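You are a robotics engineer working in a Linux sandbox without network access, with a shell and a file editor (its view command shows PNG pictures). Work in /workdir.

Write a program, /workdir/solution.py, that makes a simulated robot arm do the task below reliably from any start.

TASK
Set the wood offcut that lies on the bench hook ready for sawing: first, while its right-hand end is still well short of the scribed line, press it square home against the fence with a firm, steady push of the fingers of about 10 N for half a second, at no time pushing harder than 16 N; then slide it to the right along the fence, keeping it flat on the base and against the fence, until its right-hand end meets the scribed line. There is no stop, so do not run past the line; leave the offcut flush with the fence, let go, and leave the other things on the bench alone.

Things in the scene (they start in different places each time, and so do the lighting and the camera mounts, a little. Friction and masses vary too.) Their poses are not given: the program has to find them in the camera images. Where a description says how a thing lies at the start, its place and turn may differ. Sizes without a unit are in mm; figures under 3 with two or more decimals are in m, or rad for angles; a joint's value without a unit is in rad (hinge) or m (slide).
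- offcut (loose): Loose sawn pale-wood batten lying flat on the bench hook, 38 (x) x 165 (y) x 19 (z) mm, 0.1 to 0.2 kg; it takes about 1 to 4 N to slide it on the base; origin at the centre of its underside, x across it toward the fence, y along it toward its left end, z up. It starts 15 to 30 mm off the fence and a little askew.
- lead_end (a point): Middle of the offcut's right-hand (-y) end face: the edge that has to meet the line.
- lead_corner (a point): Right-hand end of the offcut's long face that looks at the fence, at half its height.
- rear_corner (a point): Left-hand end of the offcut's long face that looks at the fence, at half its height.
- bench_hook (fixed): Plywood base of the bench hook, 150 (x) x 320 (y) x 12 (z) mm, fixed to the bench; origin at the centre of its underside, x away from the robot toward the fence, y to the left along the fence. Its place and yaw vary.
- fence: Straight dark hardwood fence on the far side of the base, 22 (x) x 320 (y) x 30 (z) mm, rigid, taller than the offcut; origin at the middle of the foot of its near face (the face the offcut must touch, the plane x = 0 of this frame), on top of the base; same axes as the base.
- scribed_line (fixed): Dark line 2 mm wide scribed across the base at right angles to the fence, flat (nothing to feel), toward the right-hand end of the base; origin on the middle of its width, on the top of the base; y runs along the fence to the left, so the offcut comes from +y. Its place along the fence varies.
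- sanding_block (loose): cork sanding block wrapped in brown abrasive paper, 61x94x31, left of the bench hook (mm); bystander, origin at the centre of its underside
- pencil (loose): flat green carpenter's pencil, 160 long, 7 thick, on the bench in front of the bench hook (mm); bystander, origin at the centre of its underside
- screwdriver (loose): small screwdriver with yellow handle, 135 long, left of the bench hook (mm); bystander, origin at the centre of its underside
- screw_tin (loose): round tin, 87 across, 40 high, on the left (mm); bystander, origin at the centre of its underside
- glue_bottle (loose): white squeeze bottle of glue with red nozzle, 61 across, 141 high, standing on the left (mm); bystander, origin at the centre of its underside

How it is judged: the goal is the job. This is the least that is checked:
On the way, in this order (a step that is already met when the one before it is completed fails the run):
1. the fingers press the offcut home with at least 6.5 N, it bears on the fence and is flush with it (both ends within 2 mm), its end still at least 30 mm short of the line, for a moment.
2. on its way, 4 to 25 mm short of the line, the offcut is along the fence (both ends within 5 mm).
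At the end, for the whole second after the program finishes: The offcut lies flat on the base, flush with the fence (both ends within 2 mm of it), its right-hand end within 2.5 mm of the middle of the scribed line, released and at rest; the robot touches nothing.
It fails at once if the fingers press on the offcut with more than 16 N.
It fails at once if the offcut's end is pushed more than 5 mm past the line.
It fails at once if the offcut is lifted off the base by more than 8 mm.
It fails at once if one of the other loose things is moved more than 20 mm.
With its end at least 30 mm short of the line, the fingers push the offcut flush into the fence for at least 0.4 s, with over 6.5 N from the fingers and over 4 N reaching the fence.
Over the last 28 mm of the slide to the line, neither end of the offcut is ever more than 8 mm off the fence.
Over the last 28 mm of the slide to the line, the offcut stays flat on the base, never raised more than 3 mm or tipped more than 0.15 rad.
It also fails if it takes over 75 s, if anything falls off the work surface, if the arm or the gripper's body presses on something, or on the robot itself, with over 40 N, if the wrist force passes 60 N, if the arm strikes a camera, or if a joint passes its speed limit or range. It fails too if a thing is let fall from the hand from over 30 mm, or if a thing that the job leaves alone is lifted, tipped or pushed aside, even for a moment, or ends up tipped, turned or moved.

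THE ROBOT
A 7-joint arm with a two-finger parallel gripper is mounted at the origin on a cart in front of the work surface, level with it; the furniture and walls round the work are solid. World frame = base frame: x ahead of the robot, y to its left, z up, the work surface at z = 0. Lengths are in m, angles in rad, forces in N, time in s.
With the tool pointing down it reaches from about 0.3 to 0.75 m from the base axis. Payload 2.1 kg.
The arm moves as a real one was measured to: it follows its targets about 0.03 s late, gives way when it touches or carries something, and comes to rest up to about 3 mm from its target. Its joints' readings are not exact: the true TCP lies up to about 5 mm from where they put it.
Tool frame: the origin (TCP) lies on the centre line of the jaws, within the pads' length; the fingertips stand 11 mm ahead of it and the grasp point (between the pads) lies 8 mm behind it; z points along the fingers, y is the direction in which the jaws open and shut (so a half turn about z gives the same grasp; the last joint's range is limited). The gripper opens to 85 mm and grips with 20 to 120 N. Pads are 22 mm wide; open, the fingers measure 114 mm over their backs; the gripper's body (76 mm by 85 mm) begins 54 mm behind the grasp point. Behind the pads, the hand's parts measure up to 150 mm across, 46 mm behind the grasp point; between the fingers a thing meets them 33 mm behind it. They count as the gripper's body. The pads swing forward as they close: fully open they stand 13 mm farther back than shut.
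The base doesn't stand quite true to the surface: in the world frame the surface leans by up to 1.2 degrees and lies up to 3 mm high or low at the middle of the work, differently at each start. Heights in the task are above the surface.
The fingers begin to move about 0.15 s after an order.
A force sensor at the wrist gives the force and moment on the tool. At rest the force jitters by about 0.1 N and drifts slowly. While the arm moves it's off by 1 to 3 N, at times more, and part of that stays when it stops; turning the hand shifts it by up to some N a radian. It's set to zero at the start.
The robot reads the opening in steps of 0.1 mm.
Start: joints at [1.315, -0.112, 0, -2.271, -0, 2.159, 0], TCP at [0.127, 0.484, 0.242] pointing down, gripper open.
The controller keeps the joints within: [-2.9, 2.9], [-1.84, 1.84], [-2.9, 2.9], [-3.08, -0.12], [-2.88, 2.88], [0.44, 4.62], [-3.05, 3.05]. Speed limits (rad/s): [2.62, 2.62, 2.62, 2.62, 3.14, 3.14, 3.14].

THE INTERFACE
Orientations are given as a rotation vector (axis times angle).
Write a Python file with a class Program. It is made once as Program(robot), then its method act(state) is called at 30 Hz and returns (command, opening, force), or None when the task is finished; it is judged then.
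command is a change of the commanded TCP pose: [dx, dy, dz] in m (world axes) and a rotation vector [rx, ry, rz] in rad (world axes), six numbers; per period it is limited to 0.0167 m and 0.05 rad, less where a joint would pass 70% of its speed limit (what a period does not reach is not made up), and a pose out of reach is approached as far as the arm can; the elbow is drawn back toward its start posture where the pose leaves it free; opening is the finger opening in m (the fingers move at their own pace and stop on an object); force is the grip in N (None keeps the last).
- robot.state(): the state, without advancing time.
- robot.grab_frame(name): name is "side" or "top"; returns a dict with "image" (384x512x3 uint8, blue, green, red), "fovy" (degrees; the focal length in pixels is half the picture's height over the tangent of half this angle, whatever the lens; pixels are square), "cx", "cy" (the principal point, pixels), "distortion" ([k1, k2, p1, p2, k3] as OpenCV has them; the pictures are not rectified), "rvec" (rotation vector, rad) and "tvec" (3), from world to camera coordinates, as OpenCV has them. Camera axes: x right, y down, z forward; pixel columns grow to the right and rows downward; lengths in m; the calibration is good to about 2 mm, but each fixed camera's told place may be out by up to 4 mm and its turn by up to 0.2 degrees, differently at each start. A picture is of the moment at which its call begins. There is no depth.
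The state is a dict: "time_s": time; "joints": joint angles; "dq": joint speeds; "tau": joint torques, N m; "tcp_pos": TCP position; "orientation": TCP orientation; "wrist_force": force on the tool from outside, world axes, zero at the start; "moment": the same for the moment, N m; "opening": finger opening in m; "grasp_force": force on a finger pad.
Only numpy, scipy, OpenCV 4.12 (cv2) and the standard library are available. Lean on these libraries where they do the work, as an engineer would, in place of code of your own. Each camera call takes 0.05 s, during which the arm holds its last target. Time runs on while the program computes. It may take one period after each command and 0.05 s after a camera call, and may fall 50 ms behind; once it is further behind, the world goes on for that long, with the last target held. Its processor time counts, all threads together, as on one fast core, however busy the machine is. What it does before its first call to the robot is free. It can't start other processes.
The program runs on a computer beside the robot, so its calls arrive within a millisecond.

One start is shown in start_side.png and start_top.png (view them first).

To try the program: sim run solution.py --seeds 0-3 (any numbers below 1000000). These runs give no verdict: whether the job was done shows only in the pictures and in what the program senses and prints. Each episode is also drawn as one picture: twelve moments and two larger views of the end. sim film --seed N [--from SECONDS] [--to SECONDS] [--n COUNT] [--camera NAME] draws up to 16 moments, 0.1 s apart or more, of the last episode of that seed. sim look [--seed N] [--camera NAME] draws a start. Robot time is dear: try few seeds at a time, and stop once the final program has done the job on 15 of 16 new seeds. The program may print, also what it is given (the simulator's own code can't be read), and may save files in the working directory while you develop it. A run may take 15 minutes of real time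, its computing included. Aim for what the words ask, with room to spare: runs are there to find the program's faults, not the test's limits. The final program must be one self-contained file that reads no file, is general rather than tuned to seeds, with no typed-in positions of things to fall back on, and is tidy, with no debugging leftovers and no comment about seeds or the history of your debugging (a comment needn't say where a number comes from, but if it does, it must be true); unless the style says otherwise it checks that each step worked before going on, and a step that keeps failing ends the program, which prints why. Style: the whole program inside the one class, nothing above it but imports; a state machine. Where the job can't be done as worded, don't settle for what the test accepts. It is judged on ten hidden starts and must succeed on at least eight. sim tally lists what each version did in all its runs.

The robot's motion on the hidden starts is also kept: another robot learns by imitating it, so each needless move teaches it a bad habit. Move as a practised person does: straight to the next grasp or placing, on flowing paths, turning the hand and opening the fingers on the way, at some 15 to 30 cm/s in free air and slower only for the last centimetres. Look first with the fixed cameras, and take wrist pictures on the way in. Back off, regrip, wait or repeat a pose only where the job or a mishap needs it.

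View /workdir/start_side.png

View /workdir/start_top.png

```bash
cd /workdir; ls -la; sim --help; sim run --help; sim look --help; nproc; python3 -c "import cv2,scipy;print(cv2.__version__)"
```

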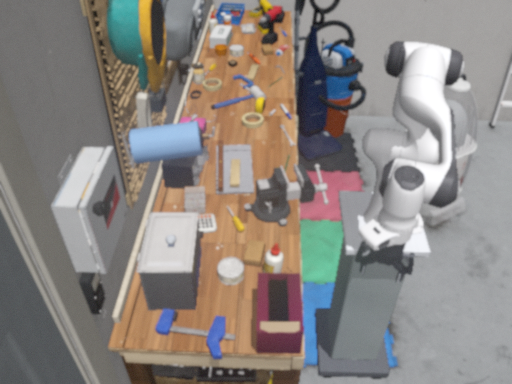

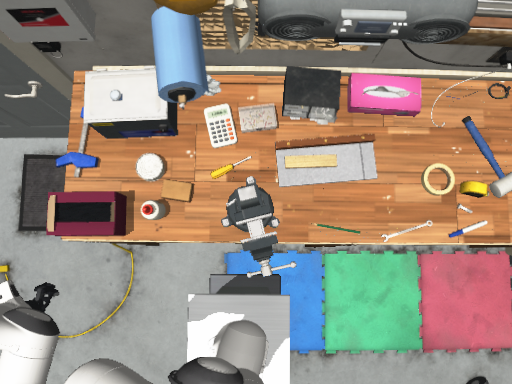

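```text
total 564
drwxr-xr-x  3 agent agent   4096 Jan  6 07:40 .
drwxr-xr-x 23 root  root    4096 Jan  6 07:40 ..
drwxr-xr-x  2 agent agent   4096 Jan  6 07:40 pics
-rw-r--r--  1 agent agent 292426 Jan  1  1970 start_side.png
-rw-r--r--  1 agent agent 266899 Jan  1  1970 start_top.png
usage: sim [-h] {run,look,film,tally} ...

positional arguments:
  {run,look,film,tally}

options:
  -h, --help            show this help message and exit
usage: sim run [-h] [--seeds SEEDS] [--film] program

positional arguments:
  program

options:
  -h, --help     show this help message and exit
  --seeds SEEDS
  --film
usage: sim look [-h] [--seed SEED] [--camera CAMERA]

options:
  -h, --help       show this help message and exit
  --seed SEED
  --camera CAMERA
4
4.12.0
```

```bash
cd /workdir; ls pics; for s in 1 2 3; do sim look --seed $s; done; ls pics; python3 -c "
import cv2
a=cv2.imread('start_top.png');b=cv2.imread('start_side.png');print(a.shape)
cv2.imwrite('z.png',cv2.resize(a[110:230,250:410],None,fx=7,fy=7,interpolation=cv2.INTER_CUBIC))
cv2.imwrite('z2.png',cv2.resize(b[120:220,180:320],None,fx=7,fy=7,interpolation=cv2.INTER_CUBIC))"
```

View /workdir/z.png

View /workdir/z2.png

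```text
picture: /workdir/pics/look_1.png
picture: /workdir/pics/look_2.png
picture: /workdir/pics/look_3.png
look_1.png
look_2.png
look_3.png
(384, 512, 3)
```

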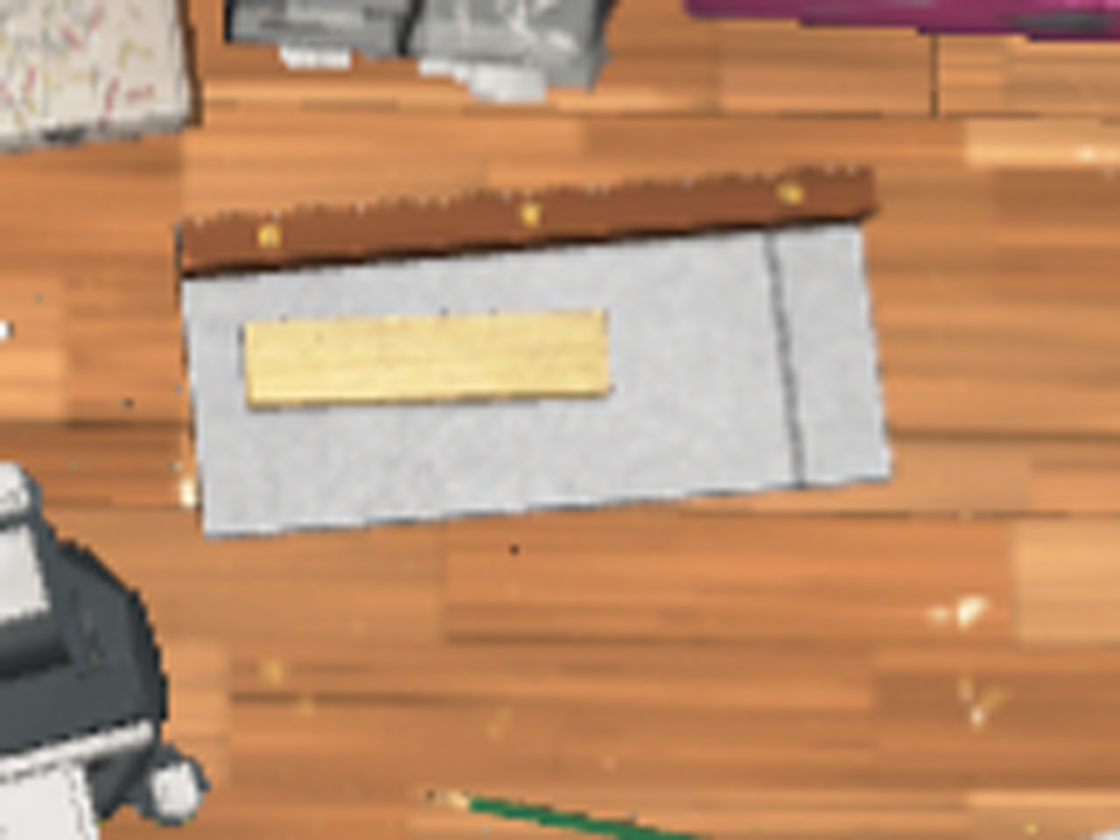

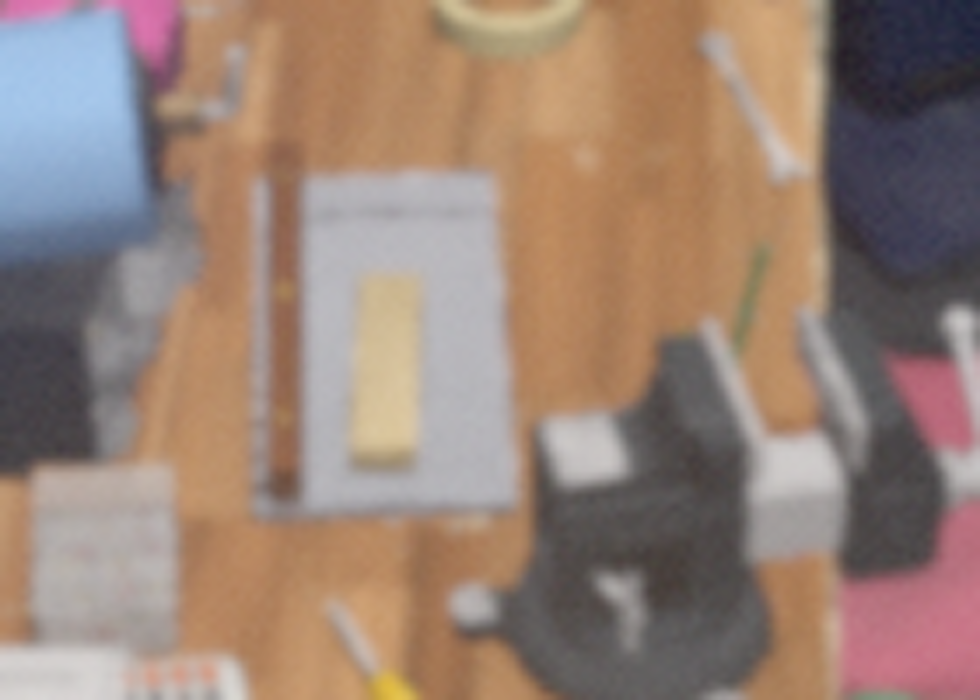

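View /workdir/pics/look_1.png

View /workdir/pics/look_2.png

View /workdir/pics/look_3.png

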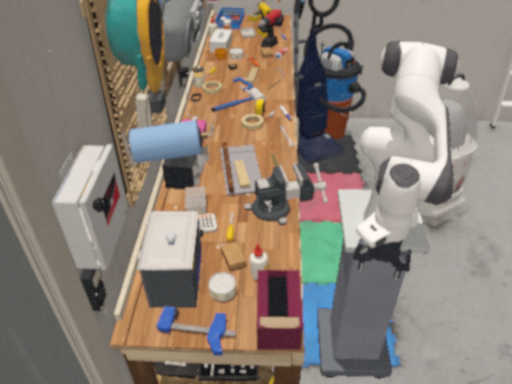

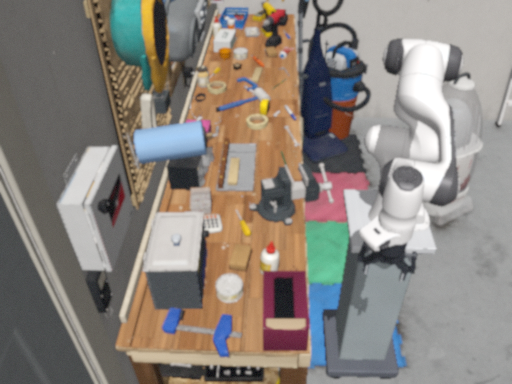

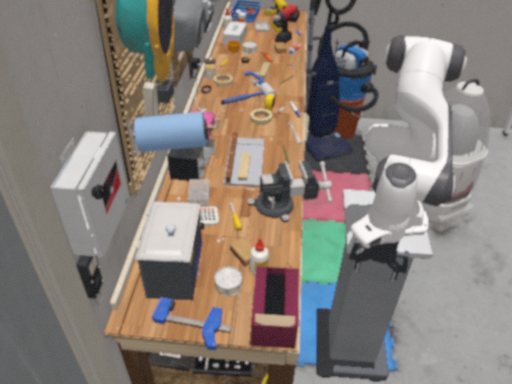

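```bash
cd /workdir; mkdir -p data; cat > grab.py <<'E'
import pickle, os, numpy as np
class Program:
    def __init__(s, robot):
        s.r=robot
    def act(s, st):
        d={'top':[s.r.grab_frame('top') for _ in range(3)],'side':[s.r.grab_frame('side') for _ in range(2)],'st':st}
        k=abs(int(d['top'][0]['tvec'][0]*1e7))
        pickle.dump(d,open(f'/workdir/data/g{k}.pkl','wb'))
        print(k, {a:b for a,b in d['top'][0].items() if a!='image'},{a:b for a,b in d['side'][0].items() if a!='image'}); print(st)
        return None
E
sim run grab.py --seeds 0-7; ls data pics
```

```text
seed 0: ran (1.55 s)
  peaks (forces smoothed over 0.04 s; joint_speed as a share of its limit): {'wrist_N': 0.04, 'joint_speed': 0.0}
  printed:
    511617 {'fovy': 48.19418396081666, 'cx': 254.57136219549133, 'cy': 190.7196049073558, 'distortion': array([-0.07854009,  0.        ,  0.        ,  0.        ,  0.        ]), 'rvec': array([ 2.1445499 , -2.13727501,  0.14778643]), 'tvec': array([-0.05116172,  0.4963019 ,  1.29163496])} {'fovy': 44.18577219981495, 'cx': 257.1215343369944, 'cy': 192.2658007388521, 'distortion': array([-0.07909206,  0.        ,  0.        ,  0.        ,  0.        ]), 'rvec': array([ 0.06081862, -2.82509737,  1.30250433]), 'tvec': array([0.47110798, 0.10023346, 1.76831916])}
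    {'time_s': 0.0, 'joints': array([ 1.31499158e+00, -1.12626581e-01,  1.59982986e-05, -2.27310065e+00,
           -2.79713880e-05,  2.15852892e+00,  1.59764556e-05]), 'dq': array([-1.27668134e-03, -7.65047200e-04, -7.79495331e-04,  1.28205747e-04,
            6.03156388e-04,  2.46124613e-03,  6.97972185e-05]), 'tau': array([-1.54599382e-01, -2.72784158e+01, -1.76818119e-01,  2.37319920e+01,
            6.55546036e-01,  2.73011805e+00, -1.07460855e-02]), 'tcp_pos': array([0.12624764, 0.48273042, 0.24172692]), 'orientation': array([ 2.48567732e+00,  1.91922235e+00, -2.39344901e-03]), 'wrist_force': array([0., 0., 0.]), 'moment': array([-0.00384656, -0.0024881 , -0.00578584]), 'grasp_force': 0.0, 'opening': 0.08537600000000001}
seed 1: ran (1.55 s)
  peaks (forces smoothed over 0.04 s; joint_speed as a share of its limit): {'wrist_N': 0.03, 'joint_speed': 0.0}
  printed:
    600760 {'fovy': 48.19418396081666, 'cx': 254.57136219549133, 'cy': 190.7196049073558, 'distortion': array([-0.07854009,  0.        ,  0.        ,  0.        ,  0.        ]), 'rvec': array([ 2.15027272, -2.19101787,  0.12392469]), 'tvec': array([-0.06007601,  0.46788391,  1.30420261])} {'fovy': 44.18577219981495, 'cx': 257.1215343369944, 'cy': 192.2658007388521, 'distortion': array([-0.07909206,  0.        ,  0.        ,  0.        ,  0.        ]), 'rvec': array([ 0.05974239, -2.84519679,  1.3156927 ]), 'tvec': array([0.46936987, 0.09904111, 1.79540367])}
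    {'time_s': 0.0, 'joints': array([ 1.31500178e+00, -1.12607899e-01, -3.90537246e-06, -2.27310217e+00,
           -2.65808693e-05,  2.15855133e+00, -4.37499204e-06]), 'dq': array([-0.00099344, -0.00033628,  0.00130657,  0.00075622,  0.00080476,
            0.00102358,  0.00122556]), 'tau': array([-4.87699382e-01, -2.67917189e+01, -5.23683759e-01,  2.39491065e+01,
            7.19334284e-01,  2.78910241e+00, -1.26596702e-02]), 'tcp_pos': array([0.12625277, 0.48273291, 0.24171887]), 'orientation': array([ 2.48567094e+00,  1.91923727e+00, -2.39398703e-03]), 'wrist_force': array([0., 0., 0.]), 'moment': array([ 0.00570953, -0.01306314,  0.00386486]), 'grasp_force': 0.0, 'opening': 0.08537600000000001}
seed 2: ran (1.55 s)
  peaks (forces smoothed over 0.04 s; joint_speed as a share of its limit): {'wrist_N': 0.03, 'joint_speed': 0.0}
  printed:
    477111 {'fovy': 48.19418396081666, 'cx': 254.57136219549133, 'cy': 190.7196049073558, 'distortion': array([-0.07854009,  0.        ,  0.        ,  0.        ,  0.        ]), 'rvec': array([ 2.10477877, -2.16957872,  0.13623188]), 'tvec': array([-0.04771118,  0.48122059,  1.31479119])} {'fovy': 44.18577219981495, 'cx': 257.1215343369944, 'cy': 192.2658007388521, 'distortion': array([-0.07909206,  0.        ,  0.        ,  0.        ,  0.        ]), 'rvec': array([ 0.04940441, -2.82862075,  1.27414477]), 'tvec': array([0.49846902, 0.08135526, 1.77480981])}
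    {'time_s': 0.0, 'joints': array([ 1.31501547e+00, -1.12618951e-01,  8.40173593e-06, -2.27310393e+00,
           -3.57679738e-05,  2.15856558e+00,  2.52011257e-06]), 'dq': array([ 0.00076282,  0.00035782,  0.00076225, -0.00076395,  0.00089679,
            0.00020703,  0.00047985]), 'tau': array([ -0.07251328, -27.3668614 ,  -0.15359022,  23.6989657 ,
             0.67357492,   2.72714636,  -0.08452552]), 'tcp_pos': array([0.12624298, 0.48273973, 0.24172484]), 'orientation': array([ 2.48565353e+00,  1.91927168e+00, -2.35603954e-03]), 'wrist_force': array([0., 0., 0.]), 'moment': array([ 0.00143792,  0.00750175, -0.00408573]), 'grasp_force': 0.0, 'opening': 0.08537600000000001}
seed 3: ran (1.55 s)
  peaks (forces smoothed over 0.04 s; joint_speed as a share of its limit): {'wrist_N': 0.03, 'joint_speed': 0.0}
  printed:
    543497 {'fovy': 48.19418396081666, 'cx': 254.57136219549133, 'cy': 190.7196049073558, 'distortion': array([-0.07854009,  0.        ,  0.        ,  0.        ,  0.        ]), 'rvec': array([ 2.12466385, -2.15285676,  0.14922193]), 'tvec': array([-0.05434972,  0.4774391 ,  1.30393963])} {'fovy': 44.18577219981495, 'cx': 257.1215343369944, 'cy': 192.2658007388521, 'distortion': array([-0.07909206,  0.        ,  0.        ,  0.        ,  0.        ]), 'rvec': array([ 0.12188047, -2.8256054 ,  1.28573459]), 'tvec': array([0.47979958, 0.09506533, 1.7620571 ])}
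    {'time_s': 0.0, 'joints': array([ 1.31500555e+00, -1.12618786e-01, -8.56375885e-07, -2.27310319e+00,
           -9.69466533e-06,  2.15855108e+00,  5.87816990e-06]), 'dq': array([ 6.18105345e-05,  8.37191587e-04, -1.87288926e-04, -1.03548819e-04,
            1.71132308e-04, -7.85803164e-04, -2.64316391e-05]), 'tau': array([ 4.71945659e-01, -2.72405756e+01,  4.04690497e-01,  2.36653827e+01,
            6.79051263e-01,  2.77391392e+00,  1.84578130e-03]), 'tcp_pos': array([0.12624678, 0.482735  , 0.24172383]), 'orientation': array([ 2.48569648e+00,  1.91923154e+00, -2.39516769e-03]), 'wrist_force': array([0., 0., 0.]), 'moment': array([-0.00379994, -0.0052826 , -0.00807802]), 'grasp_force': 0.0, 'opening': 0.08537600000000001}
seed 4: ran (1.55 s)
  peaks (forces smoothed over 0.04 s; joint_speed as a share of its limit): {'wrist_N': 0.04, 'joint_speed': 0.0}
  printed:
    562446 {'fovy': 48.19418396081666, 'cx': 254.57136219549133, 'cy': 190.7196049073558, 'distortion': array([-0.07854009,  0.        ,  0.        ,  0.        ,  0.        ]), 'rvec': array([ 2.12167334, -2.18786479,  0.15976759]), 'tvec': array([-0.05624466,  0.50468566,  1.28907548])} {'fovy': 44.18577219981495, 'cx': 257.1215343369944, 'cy': 192.2658007388521, 'distortion': array([-0.07909206,  0.        ,  0.        ,  0.        ,  0.        ]), 'rvec': array([ 0.14147598, -2.83585547,  1.33071114]), 'tvec': array([0.48534497, 0.13751543, 1.78836294])}
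    {'time_s': 0.0, 'joints': array([ 1.31500419e+00, -1.12606975e-01,  5.80278219e-06, -2.27308516e+00,
           -2.43204544e-05,  2.15854467e+00, -1.65213968e-05]), 'dq': array([-0.00037472, -0.00042795, -0.00057771,  0.00048843,  0.00045502,
            0.00025418, -0.0004027 ]), 'tau': array([ -0.33533601, -26.88281088,  -0.46345596,  23.8906188 ,
             0.64671372,   2.85988233,  -0.10183566]), 'tcp_pos': array([0.12624797, 0.48273951, 0.24172553]), 'orientation': array([ 2.48565397e+00,  1.91926969e+00, -2.38303760e-03]), 'wrist_force': array([0., 0., 0.]), 'moment': array([ 0.01500424, -0.01077667,  0.01611284]), 'grasp_force': 0.0, 'opening': 0.08537600000000001}
seed 5: ran (1.55 s)
  peaks (forces smoothed over 0.04 s; joint_speed as a share of its limit): {'wrist_N': 0.04, 'joint_speed': 0.0}
  printed:
    557005 {'fovy': 48.19418396081666, 'cx': 254.57136219549133, 'cy': 190.7196049073558, 'distortion': array([-0.07854009,  0.        ,  0.        ,  0.        ,  0.        ]), 'rvec': array([ 2.1136607 , -2.15552285,  0.14895022]), 'tvec': array([-0.05570054,  0.48803186,  1.31194752])} {'fovy': 44.18577219981495, 'cx': 257.1215343369944, 'cy': 192.2658007388521, 'distortion': array([-0.07909206,  0.        ,  0.        ,  0.        ,  0.        ]), 'rvec': array([ 0.02648265, -2.84564054,  1.27005281]), 'tvec': array([0.47831574, 0.06639655, 1.77442539])}
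    {'time_s': 0.0, 'joints': array([ 1.31500640e+00, -1.12630759e-01,  3.08539060e-06, -2.27312140e+00,
           -2.09014524e-05,  2.15853838e+00, -1.96318378e-05]), 'dq': array([-0.00074674, -0.00141009,  0.00070948,  0.00023181,  0.0005546 ,
           -0.00148366, -0.00044408]), 'tau': array([-1.41451424e-01, -2.74945151e+01, -2.14153709e-01,  2.35850172e+01,
            6.25887259e-01,  2.70557703e+00,  1.74812787e-02]), 'tcp_pos': array([0.12624392, 0.48272553, 0.24172045]), 'orientation': array([ 2.48564617e+00,  1.91926510e+00, -2.40935516e-03]), 'wrist_force': array([0., 0., 0.]), 'moment': array([-0.00126803,  0.00339412,  0.00544081]), 'grasp_force': 0.0, 'opening': 0.08537600000000001}
seed 6: ran (1.55 s)
  peaks (forces smoothed over 0.04 s; joint_speed as a share of its limit): {'wrist_N': 0.05, 'joint_speed': 0.0}
  printed:
    815569 {'fovy': 48.19418396081666, 'cx': 254.57136219549133, 'cy': 190.7196049073558, 'distortion': array([-0.07854009,  0.        ,  0.        ,  0.        ,  0.        ]), 'rvec': array([ 2.17738771, -2.12898861,  0.12625271]), 'tvec': array([-0.08155692,  0.47478626,  1.32723211])} {'fovy': 44.18577219981495, 'cx': 257.1215343369944, 'cy': 192.2658007388521, 'distortion': array([-0.07909206,  0.        ,  0.        ,  0.        ,  0.        ]), 'rvec': array([ 0.09495085, -2.85208199,  1.28510059]), 'tvec': array([0.47663554, 0.08998237, 1.78289886])}
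    {'time_s': 0.0, 'joints': array([ 1.31499062e+00, -1.12623096e-01, -6.67022488e-07, -2.27310102e+00,
           -4.09277650e-05,  2.15855868e+00, -1.82122535e-06]), 'dq': array([ 6.06563402e-05, -8.64068777e-04, -2.26821737e-04,  6.89843555e-04,
            4.88134073e-04, -5.86088324e-05,  2.56223255e-04]), 'tau': array([ -0.38494393, -26.92654896,  -0.51899101,  23.8375217 ,
             0.60002423,   2.79231439,  -0.059949  ]), 'tcp_pos': array([0.12626004, 0.48273498, 0.24172762]), 'orientation': array([ 2.48567716e+00,  1.91923705e+00, -2.35273531e-03]), 'wrist_force': array([0., 0., 0.]), 'moment': array([0.00660102, 0.00240218, 0.0030616 ]), 'grasp_force': 0.0, 'opening': 0.08537600000000001}
seed 7: ran (1.55 s)
  peaks (forces smoothed over 0.04 s; joint_speed as a share of its limit): {'wrist_N': 0.04, 'joint_speed': 0.0}
  printed:
    772404 {'fovy': 48.19418396081666, 'cx': 254.57136219549133, 'cy': 190.7196049073558, 'distortion': array([-0.07854009,  0.        ,  0.        ,  0.        ,  0.        ]), 'rvec': array([ 2.13745147, -2.1720947 ,  0.1593704 ]), 'tvec': array([-0.07724046,  0.4752319 ,  1.28641216])} {'fovy': 44.18577219981495, 'cx': 257.1215343369944, 'cy': 192.2658007388521, 'distortion': array([-0.07909206,  0.        ,  0.        ,  0.        ,  0.        ]), 'rvec': array([ 0.11147536, -2.83284493,  1.29305965]), 'tvec': array([0.47346515, 0.11547145, 1.74360712])}
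    {'time_s': 0.0, 'joints': array([ 1.31499435e+00, -1.12620290e-01,  4.73314905e-07, -2.27312617e+00,
           -2.19427443e-05,  2.15854176e+00, -2.25030013e-06]), 'dq': array([ 0.00020011, -0.00041394,  0.00078527, -0.00093362,  0.00039315,
            0.00062236, -0.00016362]), 'tau': array([ 2.05700136e-01, -2.75106781e+01, -4.35328408e-02,  2.37409547e+01,
            6.35578110e-01,  2.64118308e+00, -5.57001155e-03]), 'tcp_pos': array([0.12625063, 0.48272168, 0.24171336]), 'orientation': array([ 2.48567024e+00,  1.91922130e+00, -2.42354062e-03]), 'wrist_force': array([0., 0., 0.]), 'moment': array([-0.0080577 ,  0.00539612,  0.01461843]), 'grasp_force': 0.0, 'opening': 0.08537600000000001}
8 run
data:
g477111.pkl
g511617.pkl
g543497.pkl
g557005.pkl
g562446.pkl
g600760.pkl
g772404.pkl
g815569.pkl

pics:
look_1.png
look_2.png
look_3.png
```

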